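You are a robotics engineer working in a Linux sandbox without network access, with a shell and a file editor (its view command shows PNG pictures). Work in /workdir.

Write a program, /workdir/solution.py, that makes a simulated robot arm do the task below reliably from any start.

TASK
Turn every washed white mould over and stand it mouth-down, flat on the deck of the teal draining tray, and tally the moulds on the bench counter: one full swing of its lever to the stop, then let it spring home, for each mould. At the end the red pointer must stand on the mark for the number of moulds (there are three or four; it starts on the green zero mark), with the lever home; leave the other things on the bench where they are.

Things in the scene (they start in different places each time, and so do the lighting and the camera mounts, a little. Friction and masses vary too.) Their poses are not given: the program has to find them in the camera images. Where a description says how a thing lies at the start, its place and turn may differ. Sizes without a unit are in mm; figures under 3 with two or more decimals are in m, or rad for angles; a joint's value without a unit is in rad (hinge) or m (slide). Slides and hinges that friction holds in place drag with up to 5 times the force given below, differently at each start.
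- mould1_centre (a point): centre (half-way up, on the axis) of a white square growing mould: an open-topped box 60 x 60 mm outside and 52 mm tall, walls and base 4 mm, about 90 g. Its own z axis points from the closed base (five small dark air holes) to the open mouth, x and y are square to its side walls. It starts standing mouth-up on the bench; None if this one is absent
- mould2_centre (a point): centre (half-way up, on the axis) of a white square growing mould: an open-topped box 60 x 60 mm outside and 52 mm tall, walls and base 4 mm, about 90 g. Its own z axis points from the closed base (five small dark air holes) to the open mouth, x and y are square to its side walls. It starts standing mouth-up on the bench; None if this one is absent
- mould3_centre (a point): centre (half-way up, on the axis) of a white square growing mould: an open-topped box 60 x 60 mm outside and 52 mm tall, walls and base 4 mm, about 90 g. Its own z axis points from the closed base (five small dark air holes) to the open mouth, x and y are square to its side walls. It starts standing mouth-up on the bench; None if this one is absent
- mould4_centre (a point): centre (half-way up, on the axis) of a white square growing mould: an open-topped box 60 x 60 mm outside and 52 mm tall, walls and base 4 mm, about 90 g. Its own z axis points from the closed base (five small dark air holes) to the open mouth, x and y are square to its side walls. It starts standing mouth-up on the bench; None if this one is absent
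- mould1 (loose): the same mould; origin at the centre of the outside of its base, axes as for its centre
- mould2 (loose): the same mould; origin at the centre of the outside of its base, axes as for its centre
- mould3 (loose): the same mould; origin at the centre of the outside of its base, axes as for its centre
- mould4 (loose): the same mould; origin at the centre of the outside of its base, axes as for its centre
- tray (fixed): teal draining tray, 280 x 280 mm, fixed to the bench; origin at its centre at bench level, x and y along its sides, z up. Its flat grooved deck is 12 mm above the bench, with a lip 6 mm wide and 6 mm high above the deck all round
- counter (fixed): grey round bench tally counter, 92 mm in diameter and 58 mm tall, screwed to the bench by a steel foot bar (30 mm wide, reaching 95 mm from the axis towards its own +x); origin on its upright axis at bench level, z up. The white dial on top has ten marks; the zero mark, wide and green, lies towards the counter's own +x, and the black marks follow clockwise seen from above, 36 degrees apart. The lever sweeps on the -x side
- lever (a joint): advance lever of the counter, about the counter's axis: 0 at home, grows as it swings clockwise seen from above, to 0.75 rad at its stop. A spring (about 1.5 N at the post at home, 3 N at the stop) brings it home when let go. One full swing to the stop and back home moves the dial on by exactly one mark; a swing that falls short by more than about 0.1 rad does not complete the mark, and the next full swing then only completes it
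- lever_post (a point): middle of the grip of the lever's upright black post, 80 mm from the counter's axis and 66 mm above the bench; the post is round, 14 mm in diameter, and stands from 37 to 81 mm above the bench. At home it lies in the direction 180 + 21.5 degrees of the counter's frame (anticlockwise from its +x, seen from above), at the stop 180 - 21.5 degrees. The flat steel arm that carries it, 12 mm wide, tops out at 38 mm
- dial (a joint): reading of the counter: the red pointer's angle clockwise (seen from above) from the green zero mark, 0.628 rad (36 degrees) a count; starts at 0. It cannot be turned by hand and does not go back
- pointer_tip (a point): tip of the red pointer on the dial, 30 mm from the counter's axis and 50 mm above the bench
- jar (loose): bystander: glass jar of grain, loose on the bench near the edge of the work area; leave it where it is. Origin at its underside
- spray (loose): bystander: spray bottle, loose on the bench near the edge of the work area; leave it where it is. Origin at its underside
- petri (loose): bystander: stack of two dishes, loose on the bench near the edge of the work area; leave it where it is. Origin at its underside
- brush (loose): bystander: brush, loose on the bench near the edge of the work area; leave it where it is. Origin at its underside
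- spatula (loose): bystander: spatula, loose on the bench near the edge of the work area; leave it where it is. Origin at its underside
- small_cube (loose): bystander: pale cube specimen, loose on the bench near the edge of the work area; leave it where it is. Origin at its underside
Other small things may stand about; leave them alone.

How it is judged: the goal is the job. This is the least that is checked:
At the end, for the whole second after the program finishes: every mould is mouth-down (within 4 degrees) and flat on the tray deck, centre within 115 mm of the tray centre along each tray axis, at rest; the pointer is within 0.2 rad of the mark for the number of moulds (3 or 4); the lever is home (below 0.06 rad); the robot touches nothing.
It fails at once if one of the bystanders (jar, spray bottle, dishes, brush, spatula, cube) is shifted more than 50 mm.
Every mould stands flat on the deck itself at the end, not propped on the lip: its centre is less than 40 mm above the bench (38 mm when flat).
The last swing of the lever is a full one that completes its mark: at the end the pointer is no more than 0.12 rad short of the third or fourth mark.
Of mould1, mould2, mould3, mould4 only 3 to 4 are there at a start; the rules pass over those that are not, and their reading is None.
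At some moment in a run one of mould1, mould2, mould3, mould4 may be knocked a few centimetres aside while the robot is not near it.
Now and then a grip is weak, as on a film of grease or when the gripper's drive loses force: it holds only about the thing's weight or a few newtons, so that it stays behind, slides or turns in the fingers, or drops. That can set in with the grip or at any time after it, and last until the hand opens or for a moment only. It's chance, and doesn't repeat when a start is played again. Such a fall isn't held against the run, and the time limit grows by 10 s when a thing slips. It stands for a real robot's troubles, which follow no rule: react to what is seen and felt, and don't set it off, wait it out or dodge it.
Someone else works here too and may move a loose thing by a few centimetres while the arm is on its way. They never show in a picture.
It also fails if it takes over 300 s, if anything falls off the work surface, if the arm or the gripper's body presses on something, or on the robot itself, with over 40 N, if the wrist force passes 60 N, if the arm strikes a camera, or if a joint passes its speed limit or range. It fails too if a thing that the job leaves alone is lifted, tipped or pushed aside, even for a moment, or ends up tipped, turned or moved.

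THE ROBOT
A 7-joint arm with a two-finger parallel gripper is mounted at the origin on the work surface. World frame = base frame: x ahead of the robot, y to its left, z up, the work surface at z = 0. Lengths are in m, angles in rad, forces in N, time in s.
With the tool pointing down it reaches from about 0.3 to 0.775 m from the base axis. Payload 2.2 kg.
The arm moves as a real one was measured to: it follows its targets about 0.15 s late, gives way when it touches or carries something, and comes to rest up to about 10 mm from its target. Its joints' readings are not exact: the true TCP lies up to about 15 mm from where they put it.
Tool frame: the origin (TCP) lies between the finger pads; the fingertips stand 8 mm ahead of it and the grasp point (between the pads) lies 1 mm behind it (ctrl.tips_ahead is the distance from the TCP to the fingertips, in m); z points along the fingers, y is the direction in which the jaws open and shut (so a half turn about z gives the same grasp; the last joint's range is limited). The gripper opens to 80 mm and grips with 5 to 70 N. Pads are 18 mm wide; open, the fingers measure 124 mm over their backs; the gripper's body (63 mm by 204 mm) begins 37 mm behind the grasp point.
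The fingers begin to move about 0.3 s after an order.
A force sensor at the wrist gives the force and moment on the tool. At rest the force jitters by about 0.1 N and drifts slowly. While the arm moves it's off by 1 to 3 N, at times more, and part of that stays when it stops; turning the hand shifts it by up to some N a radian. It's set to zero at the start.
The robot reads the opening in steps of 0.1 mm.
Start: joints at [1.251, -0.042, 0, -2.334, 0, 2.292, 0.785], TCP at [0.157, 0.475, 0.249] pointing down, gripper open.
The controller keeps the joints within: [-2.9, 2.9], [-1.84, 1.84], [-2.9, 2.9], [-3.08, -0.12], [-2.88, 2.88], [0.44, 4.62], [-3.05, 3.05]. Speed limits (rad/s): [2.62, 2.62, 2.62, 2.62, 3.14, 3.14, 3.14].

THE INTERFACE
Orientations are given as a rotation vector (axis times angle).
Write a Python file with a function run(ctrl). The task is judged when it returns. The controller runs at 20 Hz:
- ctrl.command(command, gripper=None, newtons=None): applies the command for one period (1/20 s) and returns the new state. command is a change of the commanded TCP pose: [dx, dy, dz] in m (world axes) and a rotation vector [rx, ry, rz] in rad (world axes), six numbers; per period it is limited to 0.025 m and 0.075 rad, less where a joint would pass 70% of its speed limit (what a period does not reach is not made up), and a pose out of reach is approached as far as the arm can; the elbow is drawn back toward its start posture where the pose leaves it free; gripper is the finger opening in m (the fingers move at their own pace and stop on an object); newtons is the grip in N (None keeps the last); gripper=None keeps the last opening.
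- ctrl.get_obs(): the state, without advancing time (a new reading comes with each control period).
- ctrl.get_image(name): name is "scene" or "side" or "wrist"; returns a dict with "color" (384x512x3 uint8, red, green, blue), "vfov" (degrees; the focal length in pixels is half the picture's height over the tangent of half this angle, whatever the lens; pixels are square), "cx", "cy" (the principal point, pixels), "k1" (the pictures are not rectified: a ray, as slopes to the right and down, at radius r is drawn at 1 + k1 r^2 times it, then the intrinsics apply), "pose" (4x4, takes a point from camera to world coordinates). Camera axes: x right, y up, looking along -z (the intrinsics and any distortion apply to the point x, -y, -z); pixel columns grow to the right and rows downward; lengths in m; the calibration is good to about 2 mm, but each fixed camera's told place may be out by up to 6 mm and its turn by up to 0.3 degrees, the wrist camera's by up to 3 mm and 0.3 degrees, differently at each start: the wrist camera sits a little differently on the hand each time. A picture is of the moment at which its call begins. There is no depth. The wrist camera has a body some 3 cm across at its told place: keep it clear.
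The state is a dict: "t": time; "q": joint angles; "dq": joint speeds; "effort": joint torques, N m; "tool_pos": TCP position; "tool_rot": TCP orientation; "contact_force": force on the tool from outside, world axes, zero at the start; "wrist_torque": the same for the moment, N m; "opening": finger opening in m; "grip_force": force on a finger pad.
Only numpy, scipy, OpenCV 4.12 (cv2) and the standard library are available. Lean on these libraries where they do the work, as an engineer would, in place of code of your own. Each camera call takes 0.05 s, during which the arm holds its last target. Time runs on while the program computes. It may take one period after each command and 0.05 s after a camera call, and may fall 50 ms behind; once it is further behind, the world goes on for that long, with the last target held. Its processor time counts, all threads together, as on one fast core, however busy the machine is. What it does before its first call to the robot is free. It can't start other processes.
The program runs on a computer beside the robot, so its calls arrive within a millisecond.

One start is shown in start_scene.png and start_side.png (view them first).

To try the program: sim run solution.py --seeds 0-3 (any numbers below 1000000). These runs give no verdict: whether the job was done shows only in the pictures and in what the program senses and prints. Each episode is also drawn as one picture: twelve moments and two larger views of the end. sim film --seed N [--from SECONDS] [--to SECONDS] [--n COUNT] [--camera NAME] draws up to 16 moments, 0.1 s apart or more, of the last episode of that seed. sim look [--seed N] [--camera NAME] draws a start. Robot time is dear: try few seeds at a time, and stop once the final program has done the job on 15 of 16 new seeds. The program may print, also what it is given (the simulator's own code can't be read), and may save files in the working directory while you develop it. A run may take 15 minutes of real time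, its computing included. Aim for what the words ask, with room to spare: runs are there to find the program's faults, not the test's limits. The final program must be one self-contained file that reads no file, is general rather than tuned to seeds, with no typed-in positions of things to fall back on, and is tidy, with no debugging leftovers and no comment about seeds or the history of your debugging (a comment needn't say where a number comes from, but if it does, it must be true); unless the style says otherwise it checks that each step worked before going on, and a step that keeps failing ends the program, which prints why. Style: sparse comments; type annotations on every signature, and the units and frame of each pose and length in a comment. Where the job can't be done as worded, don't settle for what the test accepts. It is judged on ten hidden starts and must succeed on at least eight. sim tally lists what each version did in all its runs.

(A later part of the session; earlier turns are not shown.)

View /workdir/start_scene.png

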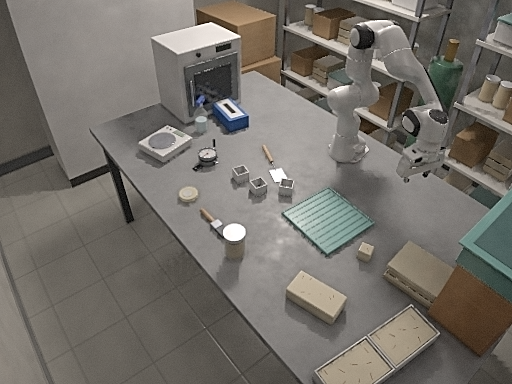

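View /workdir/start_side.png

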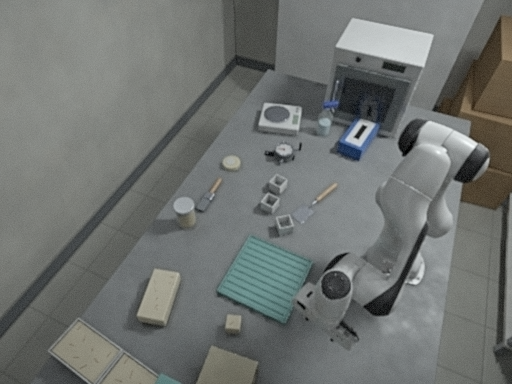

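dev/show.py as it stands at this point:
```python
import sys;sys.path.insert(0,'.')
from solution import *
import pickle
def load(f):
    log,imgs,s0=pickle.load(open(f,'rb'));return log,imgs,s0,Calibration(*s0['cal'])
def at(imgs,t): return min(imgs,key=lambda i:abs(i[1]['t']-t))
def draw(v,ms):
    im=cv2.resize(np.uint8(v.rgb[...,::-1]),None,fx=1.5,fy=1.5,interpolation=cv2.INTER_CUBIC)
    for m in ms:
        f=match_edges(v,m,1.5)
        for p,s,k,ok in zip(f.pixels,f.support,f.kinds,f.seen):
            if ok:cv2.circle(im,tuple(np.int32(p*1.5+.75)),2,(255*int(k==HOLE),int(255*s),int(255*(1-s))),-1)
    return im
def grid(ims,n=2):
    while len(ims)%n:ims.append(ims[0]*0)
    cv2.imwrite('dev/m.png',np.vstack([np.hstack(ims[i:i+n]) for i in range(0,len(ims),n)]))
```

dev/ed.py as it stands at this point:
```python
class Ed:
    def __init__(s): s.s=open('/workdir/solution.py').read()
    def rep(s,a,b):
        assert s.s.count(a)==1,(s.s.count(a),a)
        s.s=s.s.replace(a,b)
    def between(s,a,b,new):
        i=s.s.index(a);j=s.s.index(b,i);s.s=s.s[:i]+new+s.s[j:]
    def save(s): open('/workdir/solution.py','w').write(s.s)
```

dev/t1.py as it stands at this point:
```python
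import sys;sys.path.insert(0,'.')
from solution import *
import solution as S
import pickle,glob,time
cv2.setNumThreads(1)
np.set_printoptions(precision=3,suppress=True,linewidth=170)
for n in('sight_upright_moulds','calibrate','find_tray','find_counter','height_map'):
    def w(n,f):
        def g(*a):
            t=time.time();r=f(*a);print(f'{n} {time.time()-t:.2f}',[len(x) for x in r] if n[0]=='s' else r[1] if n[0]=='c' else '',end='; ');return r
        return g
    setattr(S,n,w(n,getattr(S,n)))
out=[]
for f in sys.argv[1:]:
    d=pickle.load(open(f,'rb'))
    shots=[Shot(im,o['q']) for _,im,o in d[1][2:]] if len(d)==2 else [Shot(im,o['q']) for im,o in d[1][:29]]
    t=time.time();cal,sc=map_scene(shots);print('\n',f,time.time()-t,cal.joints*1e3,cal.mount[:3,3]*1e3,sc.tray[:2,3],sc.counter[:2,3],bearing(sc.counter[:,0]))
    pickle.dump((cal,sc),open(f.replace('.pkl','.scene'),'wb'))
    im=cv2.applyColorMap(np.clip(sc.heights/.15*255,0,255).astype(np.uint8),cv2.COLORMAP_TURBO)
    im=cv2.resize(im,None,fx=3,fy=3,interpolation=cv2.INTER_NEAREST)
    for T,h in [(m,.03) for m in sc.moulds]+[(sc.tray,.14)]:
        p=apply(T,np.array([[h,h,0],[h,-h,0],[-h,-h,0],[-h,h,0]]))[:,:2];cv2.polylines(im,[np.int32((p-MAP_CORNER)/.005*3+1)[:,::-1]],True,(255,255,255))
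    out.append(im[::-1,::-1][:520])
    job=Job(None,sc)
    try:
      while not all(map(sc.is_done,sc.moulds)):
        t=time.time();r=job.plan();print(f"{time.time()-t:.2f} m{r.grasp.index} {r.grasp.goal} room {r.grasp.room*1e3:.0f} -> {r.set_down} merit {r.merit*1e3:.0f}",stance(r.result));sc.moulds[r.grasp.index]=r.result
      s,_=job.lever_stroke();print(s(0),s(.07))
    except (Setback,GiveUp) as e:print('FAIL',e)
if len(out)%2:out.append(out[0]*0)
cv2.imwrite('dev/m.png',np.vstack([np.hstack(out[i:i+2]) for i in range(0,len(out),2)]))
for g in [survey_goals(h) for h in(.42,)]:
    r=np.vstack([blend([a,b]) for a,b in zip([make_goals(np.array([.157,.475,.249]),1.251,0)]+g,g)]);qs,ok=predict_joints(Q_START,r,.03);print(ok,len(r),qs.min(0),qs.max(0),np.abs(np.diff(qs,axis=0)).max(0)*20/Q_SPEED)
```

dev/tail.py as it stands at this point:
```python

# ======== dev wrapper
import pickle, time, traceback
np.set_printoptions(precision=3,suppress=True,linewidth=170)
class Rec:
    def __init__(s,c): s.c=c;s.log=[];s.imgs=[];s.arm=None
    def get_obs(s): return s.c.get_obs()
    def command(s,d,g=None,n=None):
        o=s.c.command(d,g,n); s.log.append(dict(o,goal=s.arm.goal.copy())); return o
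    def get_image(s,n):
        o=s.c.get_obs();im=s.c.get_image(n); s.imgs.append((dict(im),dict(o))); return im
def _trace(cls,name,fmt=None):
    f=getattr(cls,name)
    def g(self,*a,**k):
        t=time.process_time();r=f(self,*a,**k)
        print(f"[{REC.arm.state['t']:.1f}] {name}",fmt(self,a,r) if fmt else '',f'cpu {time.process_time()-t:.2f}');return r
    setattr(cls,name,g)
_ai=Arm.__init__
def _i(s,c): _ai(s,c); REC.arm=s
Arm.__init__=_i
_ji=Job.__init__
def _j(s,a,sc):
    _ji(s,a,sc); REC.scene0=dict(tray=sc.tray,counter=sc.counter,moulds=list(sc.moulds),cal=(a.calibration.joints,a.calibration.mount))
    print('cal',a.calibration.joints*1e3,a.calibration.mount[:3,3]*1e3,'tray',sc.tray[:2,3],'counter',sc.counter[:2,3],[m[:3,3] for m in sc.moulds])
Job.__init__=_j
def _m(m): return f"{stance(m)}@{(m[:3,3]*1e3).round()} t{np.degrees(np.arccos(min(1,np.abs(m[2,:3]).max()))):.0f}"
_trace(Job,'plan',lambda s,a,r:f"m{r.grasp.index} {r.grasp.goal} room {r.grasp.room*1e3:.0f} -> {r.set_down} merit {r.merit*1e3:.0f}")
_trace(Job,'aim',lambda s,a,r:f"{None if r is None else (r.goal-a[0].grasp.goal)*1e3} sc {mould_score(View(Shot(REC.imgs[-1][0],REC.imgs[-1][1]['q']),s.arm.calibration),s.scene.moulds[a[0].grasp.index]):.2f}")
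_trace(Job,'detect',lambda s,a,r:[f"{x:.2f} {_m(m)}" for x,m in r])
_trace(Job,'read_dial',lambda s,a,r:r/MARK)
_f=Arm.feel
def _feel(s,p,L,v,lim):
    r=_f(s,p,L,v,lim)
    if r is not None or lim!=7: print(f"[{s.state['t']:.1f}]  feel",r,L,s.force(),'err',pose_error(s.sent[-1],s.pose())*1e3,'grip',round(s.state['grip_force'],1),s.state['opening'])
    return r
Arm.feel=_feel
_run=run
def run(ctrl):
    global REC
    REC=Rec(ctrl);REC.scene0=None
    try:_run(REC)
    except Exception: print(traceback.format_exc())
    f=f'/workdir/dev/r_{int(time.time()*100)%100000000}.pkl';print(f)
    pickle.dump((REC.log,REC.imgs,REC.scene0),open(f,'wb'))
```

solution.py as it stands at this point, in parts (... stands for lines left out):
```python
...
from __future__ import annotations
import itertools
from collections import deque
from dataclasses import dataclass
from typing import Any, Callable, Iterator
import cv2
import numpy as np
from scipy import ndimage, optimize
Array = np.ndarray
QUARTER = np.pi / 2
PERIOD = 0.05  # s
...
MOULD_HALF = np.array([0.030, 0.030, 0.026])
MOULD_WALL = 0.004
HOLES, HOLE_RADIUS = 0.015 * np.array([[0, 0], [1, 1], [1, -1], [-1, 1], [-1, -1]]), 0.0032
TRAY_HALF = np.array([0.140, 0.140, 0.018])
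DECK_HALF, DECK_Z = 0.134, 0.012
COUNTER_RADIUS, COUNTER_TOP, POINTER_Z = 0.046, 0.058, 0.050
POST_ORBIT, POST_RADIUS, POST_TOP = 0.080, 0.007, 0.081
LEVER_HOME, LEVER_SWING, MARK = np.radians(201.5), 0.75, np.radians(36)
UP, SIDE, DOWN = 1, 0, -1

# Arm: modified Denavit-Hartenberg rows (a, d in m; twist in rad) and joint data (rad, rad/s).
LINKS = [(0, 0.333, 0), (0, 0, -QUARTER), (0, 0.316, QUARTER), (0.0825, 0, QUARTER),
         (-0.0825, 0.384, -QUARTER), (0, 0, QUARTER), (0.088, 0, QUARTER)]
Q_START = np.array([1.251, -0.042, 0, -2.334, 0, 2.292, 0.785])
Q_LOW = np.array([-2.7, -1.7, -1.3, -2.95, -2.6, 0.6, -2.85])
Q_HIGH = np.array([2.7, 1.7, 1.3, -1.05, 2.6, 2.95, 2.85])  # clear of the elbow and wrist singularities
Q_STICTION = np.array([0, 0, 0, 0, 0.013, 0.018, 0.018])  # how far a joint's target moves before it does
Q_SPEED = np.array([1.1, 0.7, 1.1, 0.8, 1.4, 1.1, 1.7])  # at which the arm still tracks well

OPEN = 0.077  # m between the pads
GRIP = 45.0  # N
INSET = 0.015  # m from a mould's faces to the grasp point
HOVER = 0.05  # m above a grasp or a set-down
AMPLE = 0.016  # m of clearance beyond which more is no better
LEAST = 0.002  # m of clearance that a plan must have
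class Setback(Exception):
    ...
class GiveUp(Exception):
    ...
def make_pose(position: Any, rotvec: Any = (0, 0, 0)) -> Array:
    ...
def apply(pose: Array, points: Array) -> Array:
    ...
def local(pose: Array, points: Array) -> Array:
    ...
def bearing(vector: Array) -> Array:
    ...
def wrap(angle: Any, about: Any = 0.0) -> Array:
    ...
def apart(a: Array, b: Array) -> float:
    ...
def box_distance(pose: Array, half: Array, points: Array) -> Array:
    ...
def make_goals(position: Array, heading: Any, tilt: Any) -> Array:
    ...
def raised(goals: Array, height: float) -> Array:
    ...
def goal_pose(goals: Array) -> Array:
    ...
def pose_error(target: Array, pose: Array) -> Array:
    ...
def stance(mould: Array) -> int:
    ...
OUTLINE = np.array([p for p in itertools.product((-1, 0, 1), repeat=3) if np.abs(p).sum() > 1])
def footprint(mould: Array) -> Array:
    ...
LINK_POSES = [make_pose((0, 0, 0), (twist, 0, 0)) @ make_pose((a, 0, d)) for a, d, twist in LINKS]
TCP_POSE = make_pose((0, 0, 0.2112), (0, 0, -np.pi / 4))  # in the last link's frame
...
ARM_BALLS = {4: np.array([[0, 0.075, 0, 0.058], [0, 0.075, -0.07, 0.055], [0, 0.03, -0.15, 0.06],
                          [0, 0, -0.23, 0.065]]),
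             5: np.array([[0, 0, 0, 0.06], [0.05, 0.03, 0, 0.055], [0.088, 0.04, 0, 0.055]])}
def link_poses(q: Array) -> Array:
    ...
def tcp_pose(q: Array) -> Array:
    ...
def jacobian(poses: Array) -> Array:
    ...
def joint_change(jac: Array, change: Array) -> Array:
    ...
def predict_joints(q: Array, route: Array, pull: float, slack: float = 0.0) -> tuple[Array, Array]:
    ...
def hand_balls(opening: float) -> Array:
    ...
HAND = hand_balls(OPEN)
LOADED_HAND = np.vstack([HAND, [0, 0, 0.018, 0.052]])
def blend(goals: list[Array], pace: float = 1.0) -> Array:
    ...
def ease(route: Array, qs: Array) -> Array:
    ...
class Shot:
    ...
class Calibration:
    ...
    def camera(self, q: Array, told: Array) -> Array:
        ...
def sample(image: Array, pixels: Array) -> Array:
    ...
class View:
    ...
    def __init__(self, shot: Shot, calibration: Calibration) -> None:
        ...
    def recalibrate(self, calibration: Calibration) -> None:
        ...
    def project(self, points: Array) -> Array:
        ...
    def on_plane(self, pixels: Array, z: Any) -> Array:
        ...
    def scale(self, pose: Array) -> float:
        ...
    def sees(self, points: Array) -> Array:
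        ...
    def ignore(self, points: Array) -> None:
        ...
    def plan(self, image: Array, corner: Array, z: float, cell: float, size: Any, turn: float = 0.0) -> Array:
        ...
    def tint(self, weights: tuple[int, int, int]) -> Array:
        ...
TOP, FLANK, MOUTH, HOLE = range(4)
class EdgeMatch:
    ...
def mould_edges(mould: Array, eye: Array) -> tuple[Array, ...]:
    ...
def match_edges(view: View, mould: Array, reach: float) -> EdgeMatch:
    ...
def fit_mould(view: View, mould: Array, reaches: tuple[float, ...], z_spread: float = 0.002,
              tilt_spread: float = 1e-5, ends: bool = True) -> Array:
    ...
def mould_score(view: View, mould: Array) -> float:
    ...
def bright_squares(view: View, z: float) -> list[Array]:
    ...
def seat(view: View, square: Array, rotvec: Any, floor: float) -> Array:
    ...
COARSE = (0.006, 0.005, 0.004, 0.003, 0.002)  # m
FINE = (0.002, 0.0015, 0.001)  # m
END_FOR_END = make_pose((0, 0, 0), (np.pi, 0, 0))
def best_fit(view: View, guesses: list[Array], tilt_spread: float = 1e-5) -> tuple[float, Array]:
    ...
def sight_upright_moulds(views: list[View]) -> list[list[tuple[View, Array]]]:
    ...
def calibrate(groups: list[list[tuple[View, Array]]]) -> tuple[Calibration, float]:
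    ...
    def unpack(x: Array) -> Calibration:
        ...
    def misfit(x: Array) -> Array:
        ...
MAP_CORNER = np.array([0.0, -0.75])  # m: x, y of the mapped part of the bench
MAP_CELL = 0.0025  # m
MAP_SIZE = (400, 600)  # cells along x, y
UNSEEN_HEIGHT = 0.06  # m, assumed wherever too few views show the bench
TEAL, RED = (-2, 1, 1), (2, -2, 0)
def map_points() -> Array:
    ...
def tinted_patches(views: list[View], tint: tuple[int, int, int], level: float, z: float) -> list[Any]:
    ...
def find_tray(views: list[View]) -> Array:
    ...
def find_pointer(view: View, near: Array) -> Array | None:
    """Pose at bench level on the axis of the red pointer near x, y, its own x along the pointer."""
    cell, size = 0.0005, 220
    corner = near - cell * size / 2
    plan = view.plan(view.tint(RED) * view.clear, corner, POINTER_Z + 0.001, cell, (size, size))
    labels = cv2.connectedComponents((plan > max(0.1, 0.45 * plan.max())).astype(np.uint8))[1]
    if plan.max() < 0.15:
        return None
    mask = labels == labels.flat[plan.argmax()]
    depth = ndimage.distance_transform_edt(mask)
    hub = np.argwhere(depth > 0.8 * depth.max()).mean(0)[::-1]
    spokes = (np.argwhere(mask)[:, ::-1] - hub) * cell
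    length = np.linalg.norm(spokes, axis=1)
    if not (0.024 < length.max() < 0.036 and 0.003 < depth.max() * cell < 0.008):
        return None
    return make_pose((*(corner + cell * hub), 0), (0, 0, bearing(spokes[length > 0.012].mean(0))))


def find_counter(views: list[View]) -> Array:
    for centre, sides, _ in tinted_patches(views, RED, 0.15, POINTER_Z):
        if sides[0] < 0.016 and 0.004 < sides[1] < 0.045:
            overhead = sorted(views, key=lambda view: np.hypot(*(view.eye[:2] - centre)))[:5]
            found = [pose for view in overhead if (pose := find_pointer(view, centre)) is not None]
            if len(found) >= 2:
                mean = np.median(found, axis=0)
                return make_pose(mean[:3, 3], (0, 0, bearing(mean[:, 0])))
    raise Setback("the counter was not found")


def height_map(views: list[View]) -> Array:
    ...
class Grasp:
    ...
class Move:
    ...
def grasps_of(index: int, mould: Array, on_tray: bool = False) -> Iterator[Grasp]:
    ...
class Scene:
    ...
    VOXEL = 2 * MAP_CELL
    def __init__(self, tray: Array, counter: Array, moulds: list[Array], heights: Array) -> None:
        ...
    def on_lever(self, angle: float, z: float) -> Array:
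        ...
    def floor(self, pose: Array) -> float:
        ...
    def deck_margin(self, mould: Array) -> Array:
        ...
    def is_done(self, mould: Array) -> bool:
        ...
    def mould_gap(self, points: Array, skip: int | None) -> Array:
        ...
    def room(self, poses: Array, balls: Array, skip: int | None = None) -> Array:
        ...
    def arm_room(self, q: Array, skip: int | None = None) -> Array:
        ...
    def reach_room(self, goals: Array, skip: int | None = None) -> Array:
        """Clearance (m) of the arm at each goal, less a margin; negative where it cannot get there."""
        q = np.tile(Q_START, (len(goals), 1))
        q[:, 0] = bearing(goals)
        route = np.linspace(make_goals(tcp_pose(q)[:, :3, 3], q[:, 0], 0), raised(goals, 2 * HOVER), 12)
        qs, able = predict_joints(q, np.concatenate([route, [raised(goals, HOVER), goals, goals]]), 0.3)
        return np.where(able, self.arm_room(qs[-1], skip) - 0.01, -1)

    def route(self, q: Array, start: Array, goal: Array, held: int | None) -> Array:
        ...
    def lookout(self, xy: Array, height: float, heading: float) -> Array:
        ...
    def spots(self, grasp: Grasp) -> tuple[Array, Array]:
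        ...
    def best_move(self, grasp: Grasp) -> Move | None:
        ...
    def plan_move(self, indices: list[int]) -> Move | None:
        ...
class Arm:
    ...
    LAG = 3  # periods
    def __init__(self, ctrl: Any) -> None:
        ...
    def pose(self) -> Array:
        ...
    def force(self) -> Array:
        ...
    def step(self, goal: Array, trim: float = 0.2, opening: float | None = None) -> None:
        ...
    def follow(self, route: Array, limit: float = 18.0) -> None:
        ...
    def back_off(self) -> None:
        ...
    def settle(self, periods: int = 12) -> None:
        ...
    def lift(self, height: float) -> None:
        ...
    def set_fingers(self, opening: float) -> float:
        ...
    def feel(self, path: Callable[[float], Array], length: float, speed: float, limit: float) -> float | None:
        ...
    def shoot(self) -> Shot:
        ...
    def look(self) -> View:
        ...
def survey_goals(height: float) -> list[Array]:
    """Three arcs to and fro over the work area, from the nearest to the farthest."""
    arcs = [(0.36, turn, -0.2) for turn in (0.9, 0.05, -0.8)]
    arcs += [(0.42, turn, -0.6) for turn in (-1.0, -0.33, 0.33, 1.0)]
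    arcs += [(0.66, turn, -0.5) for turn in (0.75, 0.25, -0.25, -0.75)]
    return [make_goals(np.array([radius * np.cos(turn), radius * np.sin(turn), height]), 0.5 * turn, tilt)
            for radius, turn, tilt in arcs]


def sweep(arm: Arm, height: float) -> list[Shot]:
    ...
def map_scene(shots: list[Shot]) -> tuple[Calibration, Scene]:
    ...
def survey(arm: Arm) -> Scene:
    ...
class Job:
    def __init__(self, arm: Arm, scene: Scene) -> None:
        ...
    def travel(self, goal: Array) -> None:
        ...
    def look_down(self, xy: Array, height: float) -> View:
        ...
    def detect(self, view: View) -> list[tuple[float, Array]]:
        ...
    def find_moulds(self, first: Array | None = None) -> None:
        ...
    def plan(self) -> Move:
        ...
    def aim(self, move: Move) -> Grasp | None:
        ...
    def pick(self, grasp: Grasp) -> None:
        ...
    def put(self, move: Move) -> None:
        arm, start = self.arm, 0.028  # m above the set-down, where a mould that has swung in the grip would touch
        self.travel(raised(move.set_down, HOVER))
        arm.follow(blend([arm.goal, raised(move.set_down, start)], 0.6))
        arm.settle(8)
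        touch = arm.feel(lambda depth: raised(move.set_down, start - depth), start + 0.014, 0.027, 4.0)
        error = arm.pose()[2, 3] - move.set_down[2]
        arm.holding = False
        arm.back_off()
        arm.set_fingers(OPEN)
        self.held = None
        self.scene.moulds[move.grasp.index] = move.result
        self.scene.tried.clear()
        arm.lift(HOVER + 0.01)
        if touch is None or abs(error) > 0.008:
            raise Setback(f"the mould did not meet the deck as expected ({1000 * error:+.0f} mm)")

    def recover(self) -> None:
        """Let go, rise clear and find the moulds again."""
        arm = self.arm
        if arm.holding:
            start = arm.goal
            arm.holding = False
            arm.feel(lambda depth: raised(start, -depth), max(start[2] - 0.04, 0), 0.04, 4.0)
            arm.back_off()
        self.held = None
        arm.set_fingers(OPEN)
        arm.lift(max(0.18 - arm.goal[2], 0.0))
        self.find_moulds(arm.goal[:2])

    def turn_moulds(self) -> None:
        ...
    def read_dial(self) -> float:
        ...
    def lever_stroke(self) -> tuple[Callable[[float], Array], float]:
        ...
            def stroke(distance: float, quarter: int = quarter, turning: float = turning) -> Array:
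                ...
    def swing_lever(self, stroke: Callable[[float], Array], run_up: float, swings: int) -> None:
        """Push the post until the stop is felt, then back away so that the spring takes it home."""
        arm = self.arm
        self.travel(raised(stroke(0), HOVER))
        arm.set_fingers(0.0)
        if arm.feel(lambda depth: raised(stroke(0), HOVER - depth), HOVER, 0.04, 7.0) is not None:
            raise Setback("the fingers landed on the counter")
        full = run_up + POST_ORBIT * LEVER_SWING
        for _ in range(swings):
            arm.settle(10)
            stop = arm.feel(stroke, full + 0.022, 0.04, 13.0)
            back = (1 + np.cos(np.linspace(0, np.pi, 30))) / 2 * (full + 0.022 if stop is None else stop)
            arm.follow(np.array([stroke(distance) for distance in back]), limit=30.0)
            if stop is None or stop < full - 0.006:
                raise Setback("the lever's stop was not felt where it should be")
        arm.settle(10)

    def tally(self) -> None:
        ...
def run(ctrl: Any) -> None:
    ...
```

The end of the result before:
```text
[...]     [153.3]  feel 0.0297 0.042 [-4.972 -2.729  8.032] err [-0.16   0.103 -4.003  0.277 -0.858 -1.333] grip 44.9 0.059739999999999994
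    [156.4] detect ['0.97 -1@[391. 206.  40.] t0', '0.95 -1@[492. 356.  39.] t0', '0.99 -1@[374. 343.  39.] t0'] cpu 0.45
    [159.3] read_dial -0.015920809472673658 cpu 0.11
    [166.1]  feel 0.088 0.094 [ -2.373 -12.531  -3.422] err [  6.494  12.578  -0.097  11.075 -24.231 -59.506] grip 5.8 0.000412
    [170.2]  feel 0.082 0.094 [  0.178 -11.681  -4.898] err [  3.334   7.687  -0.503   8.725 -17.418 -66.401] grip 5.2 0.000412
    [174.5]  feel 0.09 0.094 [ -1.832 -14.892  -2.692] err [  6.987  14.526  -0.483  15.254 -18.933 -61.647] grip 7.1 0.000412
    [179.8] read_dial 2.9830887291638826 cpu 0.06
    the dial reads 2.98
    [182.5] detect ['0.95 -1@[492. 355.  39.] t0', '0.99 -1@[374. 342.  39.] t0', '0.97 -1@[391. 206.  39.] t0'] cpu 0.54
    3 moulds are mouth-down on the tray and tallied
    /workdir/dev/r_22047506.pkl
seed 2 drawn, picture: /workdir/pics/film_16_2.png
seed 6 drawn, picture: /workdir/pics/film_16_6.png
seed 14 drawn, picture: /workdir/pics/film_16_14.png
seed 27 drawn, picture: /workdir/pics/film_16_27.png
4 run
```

```bash
cd /workdir; export OMP_NUM_THREADS=1; cat > dev/t7.py <<'E'
import sys;sys.path.insert(0,'dev')
from show import *
np.set_printoptions(precision=3,suppress=True,linewidth=170)
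log,imgs,s0,cal=load('dev/r_22047506.pkl')
print([round(o['t'],1) for _,o in imgs[:32]])
shots=[Shot(im,o['q']) for im,o in imgs if o['t']<16.5]
V=[View(s,Calibration(np.zeros(7),np.eye(4))) for s in shots];g=sight_upright_moulds(V);cal,mf=calibrate(g);print([len(x) for x in g],cal.joints*1e3,mf)
for v in V:v.recalibrate(cal)
print(tinted_patches(V,RED,.15,POINTER_Z))
c=s0['counter'][:2,3];ims=[]
for v in sorted(V,key=lambda v:np.hypot(*(v.eye[:2]-c)))[:10]:
    p=find_pointer(v,c);print(v.plan(v.tint(RED)*v.clear,c-.055,.051,.0005,(220,220)).max(),None if p is None else (p[:2,3],bearing(p[:,0])))
    ims.append(np.uint8(v.plan(v.rgb,c-.055,.051,.0005,(220,220))[...,::-1]))
grid(ims,5);import shutil;shutil.copy('dev/m.png','dev/c.png')
E
python3 dev/t7.py; sed -i 's/for im,o in d\[1\]\[:29\]\]/for im,o in d[1] if o["t"]<16.5]/' dev/t1.py;  python3 dev/t1.py dev/r_22047637.pkl dev/r_22042015.pkl dev/r_22040087.pkl | grep -v '^0\.'
```

View /workdir/dev/c.png

View /workdir/dev/m.png

```text
[1.6, 2.0, 2.5, 3.0, 3.5, 3.9, 4.3, 5.2, 5.6, 6.0, 6.5, 6.9, 7.3, 7.8, 8.2, 8.7, 9.1, 9.7, 10.3, 10.9, 11.4, 11.9, 12.4, 12.9, 13.4, 13.9, 14.4, 14.9, 15.8, 23.0, 23.5, 23.9]
[9, 8, 12] [ 0.     6.239  8.935 -3.003 23.917 -1.959 -8.449] 0.21840701093734083
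[(array([ 0.487, -0.347]), array([0.005, 0.01 ]), np.float64(1.5707963267948966))]
0.31735104 None
0.33181757 (array([ 0.485, -0.347]), np.float64(-0.018760217852759404))
0.31466466 None
0.0018965845 None
0.31073144 None
0.3538794 None
0.010147479 None
0.0028084174 None
0.3231404 (array([ 0.485, -0.348]), np.float64(-0.026996571848569195))
0.36916015 None
sight_upright_moulds 4.53 [7, 8, 11, 11]; calibrate 0.07 0.12983790473523982; find_tray 0.26 ; find_counter 0.29 ; height_map 5.33 ; 
 dev/r_22047637.pkl 11.602436304092407 [ 0.     7.517  3.591 -3.443 19.169 -3.155 -0.974] [-0.779 -0.052  1.721] [0.469 0.29 ] [ 0.57  -0.372] 0.18359097691010298
[ 0.52  -0.436  0.066  2.279  0.   ] [ 0.489 -0.375  0.066  1.404  0.   ]
sight_upright_moulds 3.88 [8, 10, 11]; calibrate 0.06 0.13274523358239776; find_tray 0.27 ; find_counter 0.29 ; height_map 5.46 ; 
 dev/r_22042015.pkl 11.000479698181152 [ 0.     8.949  3.85  -3.999 16.067 -1.676  2.772] [0.388 0.619 0.023] [0.511 0.243] [ 0.518 -0.443] -0.2404974411477261
[ 0.446 -0.481  0.066  1.855  0.   ] [ 0.443 -0.412  0.066  0.98   0.   ]
sight_upright_moulds 3.65 [8, 9, 7]; calibrate 0.07 0.11123670684959208; find_tray 0.23 ; find_counter 0.30 ; height_map 5.21 ; 
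 dev/r_22040087.pkl 10.374077558517456 [ 0.     5.581  3.824 -3.629 17.981 -2.997 -2.042] [-0.416  0.716  0.012] [0.432 0.375] [ 0.544 -0.273] 0.14575127179932224
[ 0.491 -0.335  0.066  2.242  0.   ] [ 0.463 -0.272  0.066  1.367  0.   ]
True 235 [-0.47  -0.985 -0.681 -2.784 -0.437  1.865  0.184] [ 1.25   0.07   0.481 -1.904  0.322  2.562  1.395] [0.746 1.88  0.614 1.562 0.508 1.356 0.513]
```

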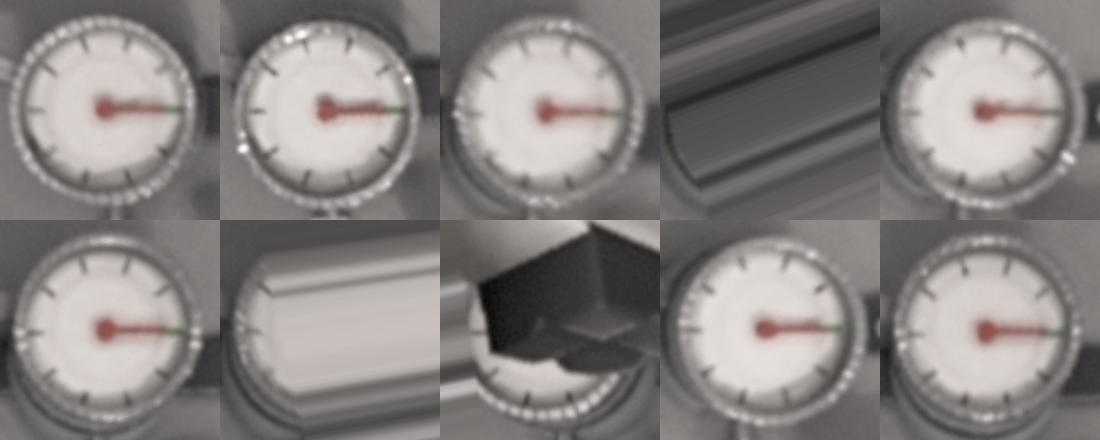

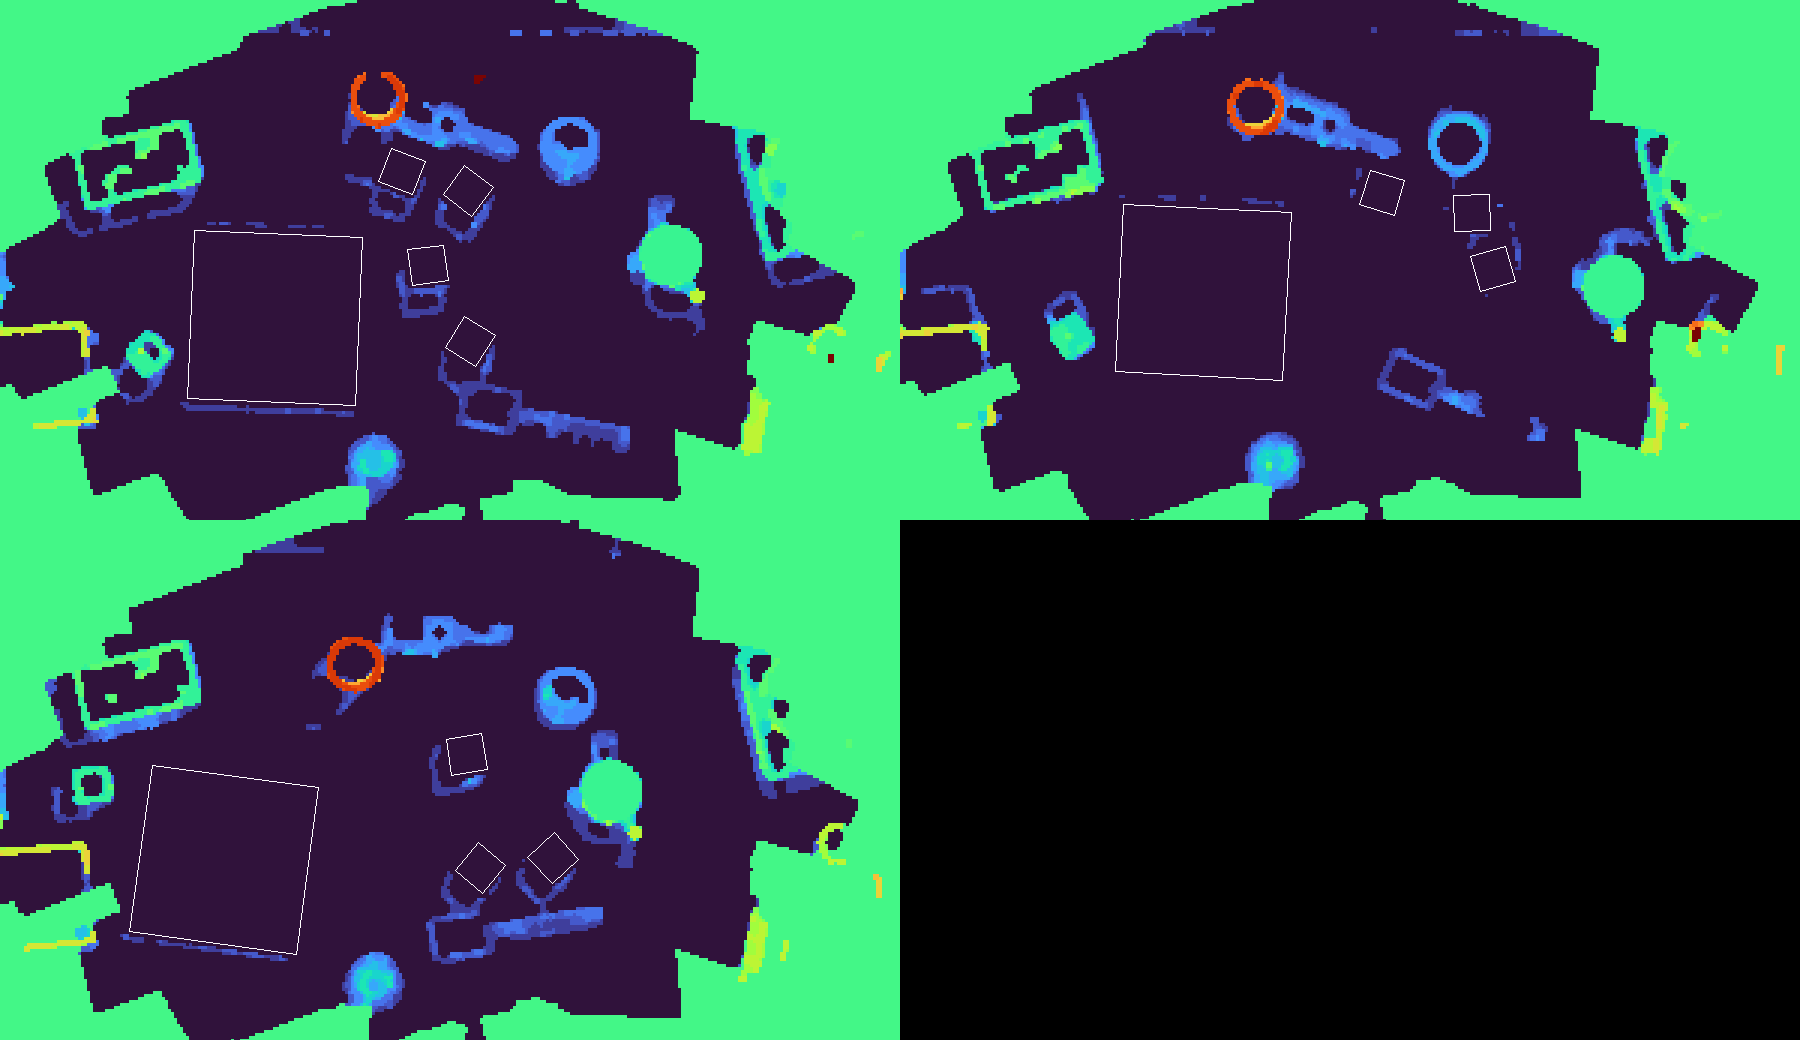

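```bash
cd /workdir; python3 - <<'E'
import sys;sys.path.insert(0,'dev')
from ed import Ed
e=Ed()
e.between('    """Three arcs','    return [make_goals(np.array([radius','''    """Three arcs to and fro over the work area: a near, a far and a middle one."""
    arcs = [(0.37, turn, -0.2) for turn in (0.9, 0.0, -0.95)]
    arcs += [(0.66, turn, -0.5) for turn in (-0.82, -0.3, 0.22, 0.75)]
    arcs += [(0.42, turn, -0.6) for turn in (1.0, 0.3, -0.4, -1.05)]
''')
e.rep("(plan > max(0.1, 0.45 * plan.max()))","(plan > 0.3 * plan.max())")
e.rep("0.003 < depth.max() * cell < 0.008","0.003 < depth.max() * cell < 0.009")
e.rep("0.024 < length.max() < 0.036","0.022 < length.max() < 0.036")
e.rep("RED, 0.15, POINTER_Z)","RED, 0.12, POINTER_Z)")
e.rep("if sides[0] < 0.016 and 0.004 < sides[1] < 0.045:","if sides[0] < 0.018 and sides[1] < 0.045:")
e.between("            overhead = sorted(","            if len(found) >= 2",'''            found = [pose for view in views if (pose := find_pointer(view, centre)) is not None]
''')
e.rep("if len(found) >= 2:","if len(found) >= 3:")
e.between("        route = np.linspace(make_goals(tcp_pose","        return np.where(able",'''        stops = [make_goals(tcp_pose(q)[:, :3, 3], q[:, 0], 0), raised(goals, 2 * HOVER) * [1, 1, 1, 1, 0],
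                 raised(goals, 2 * HOVER), goals]
        route = [np.linspace(a, b, steps + 1)[1:] for a, b, steps in zip(stops, stops[1:], (9, 6, 3))]
        qs, able = predict_joints(q, np.concatenate(route), 0.15)
''')
e.rep("2.6, 2.95, 2.85]","2.6, 2.98, 2.85]")
e.rep('''        touch = arm.feel(lambda depth: raised(move.set_down, start - depth), start + 0.014, 0.027, 4.0)
''','''        touch = arm.feel(lambda depth: raised(move.set_down, start - depth), start + 0.015, 0.03, 4.0, start - 0.006)
''')
e.between("    def feel(","    def shoot",'''    def feel(self, path: Callable[[float], Array], length: float, speed: float, limit: float,
             near: float = np.inf) -> float | None:
        """Creep along path(distance in m), at half speed from near on, until the force changes by limit.

        Returns how far the goal had got by then, or None if nothing was felt.
        """
        start, distance = self.force(), 0.0
        while distance < length + self.LAG * speed * PERIOD:
            self.step(path(min(distance, length)), trim=0.15)
            if np.linalg.norm(self.force() - start) > limit:
                return min(distance, length)
            distance += speed * PERIOD * (1 if distance < near else 0.5)
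        return None

''')
e.rep("stop = arm.feel(stroke, full + 0.022, 0.04, 13.0)","stop = arm.feel(stroke, most, 0.04, 12.0)")
e.rep("(full + 0.022 if stop is None else stop)","(most if stop is None else stop)")
e.rep("        for _ in range(swings):","        most = full + 0.03  # the arm gives way at the stop\n        for _ in range(swings):")
e.rep("max(start[2] - 0.04, 0), 0.04, 4.0)","max(start[2] - 0.03, 0), 0.03, 4.0)")
e.save()
E
sed -i 's/def _feel(s,p,L,v,lim):/def _feel(s,p,L,v,lim,*a):/; s/r=_f(s,p,L,v,lim)/r=_f(s,p,L,v,lim,*a)/' dev/tail.py
export OMP_NUM_THREADS=1; python3 dev/t7.py | tail -11; python3 dev/t1.py dev/r_2204*.pkl | grep -v '^0\.'; rm dev/*.txt; for f in dev/r_2204*.scene; do (python3 dev/fuzz.py $f 12 0; python3 dev/fuzz.py $f 25 .3) > $f.txt & done; wait; cat dev/*.scene.txt
```

```text
[(array([ 0.487, -0.347]), array([0.005, 0.01 ]), np.float64(1.5707963267948966))]
0.31735104 (array([ 0.484, -0.348]), np.float64(-0.00864086153155907))
0.33181757 (array([ 0.486, -0.347]), np.float64(-0.024971681316245865))
0.31466466 (array([ 0.486, -0.347]), np.float64(-0.00981361287451281))
0.0018965845 None
0.31073144 (array([ 0.485, -0.347]), np.float64(-0.016273046827283123))
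0.3538794 (array([ 0.485, -0.348]), np.float64(-0.003051660415895359))
0.010147479 None
0.0028084174 None
0.3231404 (array([ 0.485, -0.348]), np.float64(-0.024616484568191984))
0.36916015 (array([ 0.485, -0.347]), np.float64(0.0002919364007861411))
sight_upright_moulds 4.25 [8, 9, 7]; calibrate 0.07 0.11123670684959208; find_tray 0.27 ; find_counter 0.37 ; height_map 5.52 ; 
 dev/r_22040087.pkl 11.413479804992676 [ 0.     5.581  3.824 -3.629 17.981 -2.997 -2.042] [-0.416  0.716  0.012] [0.432 0.375] [ 0.545 -0.272] 0.14537757914866264
[ 0.492 -0.335  0.066  2.241  0.   ] [ 0.463 -0.272  0.066  1.366  0.   ]
sight_upright_moulds 3.35 [8, 10, 11]; calibrate 0.06 0.13274523358239776; find_tray 0.25 ; find_counter 0.33 ; height_map 5.30 ; 
 dev/r_22042015.pkl 10.31406283378601 [ 0.     8.949  3.85  -3.999 16.067 -1.676  2.772] [0.388 0.619 0.023] [0.511 0.243] [ 0.518 -0.443] -0.24468501728343
[ 0.446 -0.481  0.066  1.851  0.   ] [ 0.443 -0.412  0.066  0.976  0.   ]
sight_upright_moulds 4.36 [9, 8, 12]; calibrate 0.06 0.21840701093734083; find_tray 0.28 ; find_counter 0.37 ; height_map 5.49 ; 
 dev/r_22047506.pkl 11.413473129272461 [ 0.     6.239  8.935 -3.003 23.917 -1.959 -8.449] [-0.09   0.413  0.83 ] [0.443 0.272] [ 0.485 -0.347] -0.014105163591822097
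[ 0.423 -0.4    0.066  2.082  0.   ] [ 0.405 -0.334  0.066  1.207  0.   ]
sight_upright_moulds 3.75 [7, 8, 11, 11]; calibrate 0.05 0.12983790473523982; find_tray 0.17 ; find_counter 0.35 ; height_map 3.81 ; 
 dev/r_22047637.pkl 8.959510326385498 [ 0.     7.517  3.591 -3.443 19.169 -3.155 -0.974] [-0.779 -0.052  1.721] [0.469 0.29 ] [ 0.571 -0.372] 0.18384141053291497
[ 0.521 -0.436  0.066  2.28   0.   ] [ 0.489 -0.374  0.066  1.405  0.   ]
True 257 [-0.472 -0.988 -0.793 -2.779 -0.431  1.861  0.099] [ 1.25   0.091  0.271 -1.893  0.401  2.537  1.435] [0.753 1.852 0.535 1.551 1.092 0.769 0.612]
ok k9 T144 r10 | ok k8 T131 r16 | ok k8 T134 r10 | ok k8 T128 r7 | ok k9 T139 r12 | ok k8 T134 r10 | ok k8 T130 r14 | 
FAIL 22040087.scene 7 6 no mould can be gripped and set down with room to spare plan [(1, array([688.,  38.]), 0.0), (-1, array([464., 310.]), 1.0), (-1, array([345., 326.]), 1.0), (-1, array([361., 445.]), 0.9)]
ok k8 T127 r4 | ok k8 T134 r15 | ok k9 T137 r10 | ok k9 T138 r10 | 
ok k11 T174 r10 | ok k9 T163 r12 | ok k9 T147 r11 | ok k12 T188 r14 | ok k10 T156 r7 | ok k10 T155 r16 | ok k10 T165 r10 | ok k7 T119 r16 | ok k10 T174 r12 | ok k11 T178 r10 | ok k7 T114 r4 | 
FAIL 22040087.scene 11 7 no mould can be gripped and set down with room to spare plan [(-1, array([428., 379.]), -0.9), (-1, array([345., 326.]), 0.9), (-1, array([372., 130.]), 2.8), (-1, array([361., 445.]), 0.9)]
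ok k9 T152 r13 | ok k9 T148 r7 | ok k10 T159 r6 | ok k10 T156 r10 | 
FAIL 22040087.scene 16 8 no mould can be gripped and set down with room to spare plan [(-1, array([361., 445.]), 1.0), (-1, array([483., 307.]), 0.9), (-1, array([345., 326.]), 0.9), (1, array([664.,  86.]), 0.0)]
ok k8 T132 r7 | ok k10 T157 r10 | ok k9 T142 r13 | 
FAIL 22040087.scene 20 8 no mould can be gripped and set down with room to spare plan [(-1, array([483., 307.]), 0.9), (-1, array([300., 179.]), -1.3), (-1, array([345., 326.]), 1.0), (-1, array([361., 445.]), 0.9)]
ok k10 T165 r14 | ok k11 T173 r12 | ok k10 T163 r10 | 
FAIL 22040087.scene 24 9 no mould can be gripped and set down with room to spare plan [(-1, array([345., 326.]), 1.0), (0, array([436., 421.]), 1.1), (-1, array([483., 307.]), 0.9), (-1, array([361., 445.]), 0.9)]

ok k8 T125 r16 | ok k8 T127 r15 | ok k8 T128 r7 | ok k8 T124 r16 | ok k8 T126 r16 | ok k8 T131 r8 | ok k8 T127 r16 | ok k8 T126 r16 | ok k9 T142 r16 | ok k8 T126 r16 | ok k8 T136 r13 | ok k8 T128 r16 | 
ok k8 T125 r16 | ok k10 T152 r10 | ok k8 T135 r16 | ok k9 T137 r16 | ok k9 T142 r16 | ok k10 T156 r15 | ok k10 T153 r16 | ok k9 T143 r16 | ok k9 T145 r16 | ok k10 T155 r16 | 
FAIL 22042015.scene 10 21 loop route [0.594 0.299 0.129 3.09  0.   ] -> [ 0.594  0.299  0.099 -0.052  0.   ] q [ 0.426  0.592  0.045 -1.753 -0.035  2.344 -1.817]
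ok k8 T122 r13 | ok k8 T122 r13 | ok k9 T137 r11 | ok k8 T127 r16 | ok k10 T151 r16 | ok k10 T157 r16 | ok k9 T144 r14 | ok k9 T140 r16 | ok k12 T182 r11 | ok k9 T147 r16 | ok k8 T127 r14 | ok k11 T170 r16 | ok k10 T156 r15 | ok k9 T144 r11 | 
ok k8 T129 r12 | ok k8 T126 r13 | 
FAIL 22047506.scene 2 6 no mould can be gripped and set down with room to spare plan [(-1, array([373., 343.]), -0.3), (1, array([676.,  48.]), 0.0), (-1, array([492., 359.]), -0.3), (-1, array([511., 221.]), -0.3)]
ok k8 T131 r7 | ok k9 T139 r14 | ok k8 T137 r15 | ok k8 T132 r16 | ok k8 T126 r12 | ok k8 T126 r13 | ok k8 T132 r16 | ok k8 T134 r16 | ok k8 T137 r16 | 
ok k10 T157 r9 | ok k10 T165 r6 | ok k8 T126 r13 | ok k11 T168 r14 | ok k9 T138 r15 | ok k9 T145 r15 | ok k10 T152 r10 | ok k10 T156 r15 | ok k9 T144 r13 | ok k9 T147 r16 | ok k8 T132 r10 | ok k8 T129 r12 | 
FAIL 22047506.scene 12 7 no mould can be gripped and set down with room to spare plan [(-1, array([393.,  21.]), 1.0), (-1, array([373., 343.]), -0.3), (-1, array([492., 359.]), -0.3), (-1, array([511., 221.]), -0.3)]
ok k10 T162 r16 | ok k8 T132 r11 | ok k8 T135 r16 | ok k9 T141 r16 | ok k12 T183 r10 | ok k12 T190 r16 | ok k11 T176 r6 | 
FAIL 22047506.scene 20 8 no mould can be gripped and set down with room to spare plan [(-1, array([374.,  60.]), -2.4), (-1, array([492., 359.]), -0.3), (-1, array([373., 343.]), -0.3), (-1, array([432., 221.]), -2.5)]
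ok k11 T171 r16 | 
FAIL 22047506.scene 22 8 no mould can be gripped and set down with room to spare plan [(-1, array([373., 343.]), -0.3), (-1, array([492., 359.]), -0.3), (0, array([340.,  -8.]), -0.2), (-1, array([511., 221.]), -0.3)]
ok k9 T140 r16 | 
FAIL 22047506.scene 24 8 no mould can be gripped and set down with room to spare plan [(-1, array([511., 221.]), -0.3), (-1, array([373., 343.]), -0.3), (0, array([343.,  51.]), 1.1), (-1, array([492., 359.]), -0.3)]

ok k8 T129 r16 | ok k8 T132 r16 | ok k8 T127 r13 | ok k8 T128 r16 | ok k8 T132 r16 | ok k8 T129 r16 | ok k8 T128 r14 | ok k8 T130 r8 | ok k9 T141 r15 | ok k8 T134 r12 | ok k8 T128 r8 | ok k8 T130 r16 | 
ok k9 T141 r16 | ok k9 T155 r14 | 
FAIL 22047637.scene 2 7 no mould can be gripped and set down with room to spare plan [(-1, array([412., 373.]), -0.5), (-1, array([526., 228.]), -0.5), (-1, array([532., 368.]), -0.5), (-1, array([320.,  72.]), 0.8)]
ok k8 T128 r14 | 
FAIL 22047637.scene 4 8 no mould can be gripped and set down with room to spare plan [(-1, array([412., 373.]), -0.5), (-1, array([397.,  10.]), -1.5), (-1, array([386., 233.]), -0.6), (-1, array([484., 273.]), -0.2)]
ok k9 T143 r4 | ok k9 T144 r14 | ok k9 T143 r13 | ok k9 T145 r7 | 
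FAIL 22047637.scene 9 8 no mould can be gripped and set down with room to spare plan [(-1, array([412., 373.]), -0.5), (-1, array([532., 368.]), -0.5), (-1, array([526., 228.]), -0.5), (-1, array([330., 112.]), 0.2)]
ok k8 T132 r12 | 
FAIL 22047637.scene 11 7 no mould can be gripped and set down with room to spare plan [(-1, array([412., 373.]), -0.5), (0, array([321.,  74.]), -1.2), (-1, array([532., 368.]), -0.5), (-1, array([526., 228.]), -0.5)]
ok k8 T130 r10 | ok k11 T178 r15 | ok k10 T162 r5 | 
FAIL 22047637.scene 15 9 no mould can be gripped and set down with room to spare plan [(0, array([352.,  91.]), -0.5), (-1, array([526., 228.]), -0.5), (-1, array([532., 368.]), -0.5), (-1, array([412., 373.]), -0.0)]
ok k10 T156 r13 | ok k10 T159 r16 | 
FAIL 22047637.scene 18 8 no mould can be gripped and set down with room to spare plan [(-1, array([532., 368.]), -0.5), (-1, array([412., 373.]), -0.5), (-1, array([392.,   5.]), -1.0), (-1, array([526., 228.]), -0.5)]
ok k9 T149 r10 | ok k10 T159 r16 | ok k10 T157 r7 | ok k8 T129 r13 | ok k8 T128 r8 | ok k9 T148 r12 |
```

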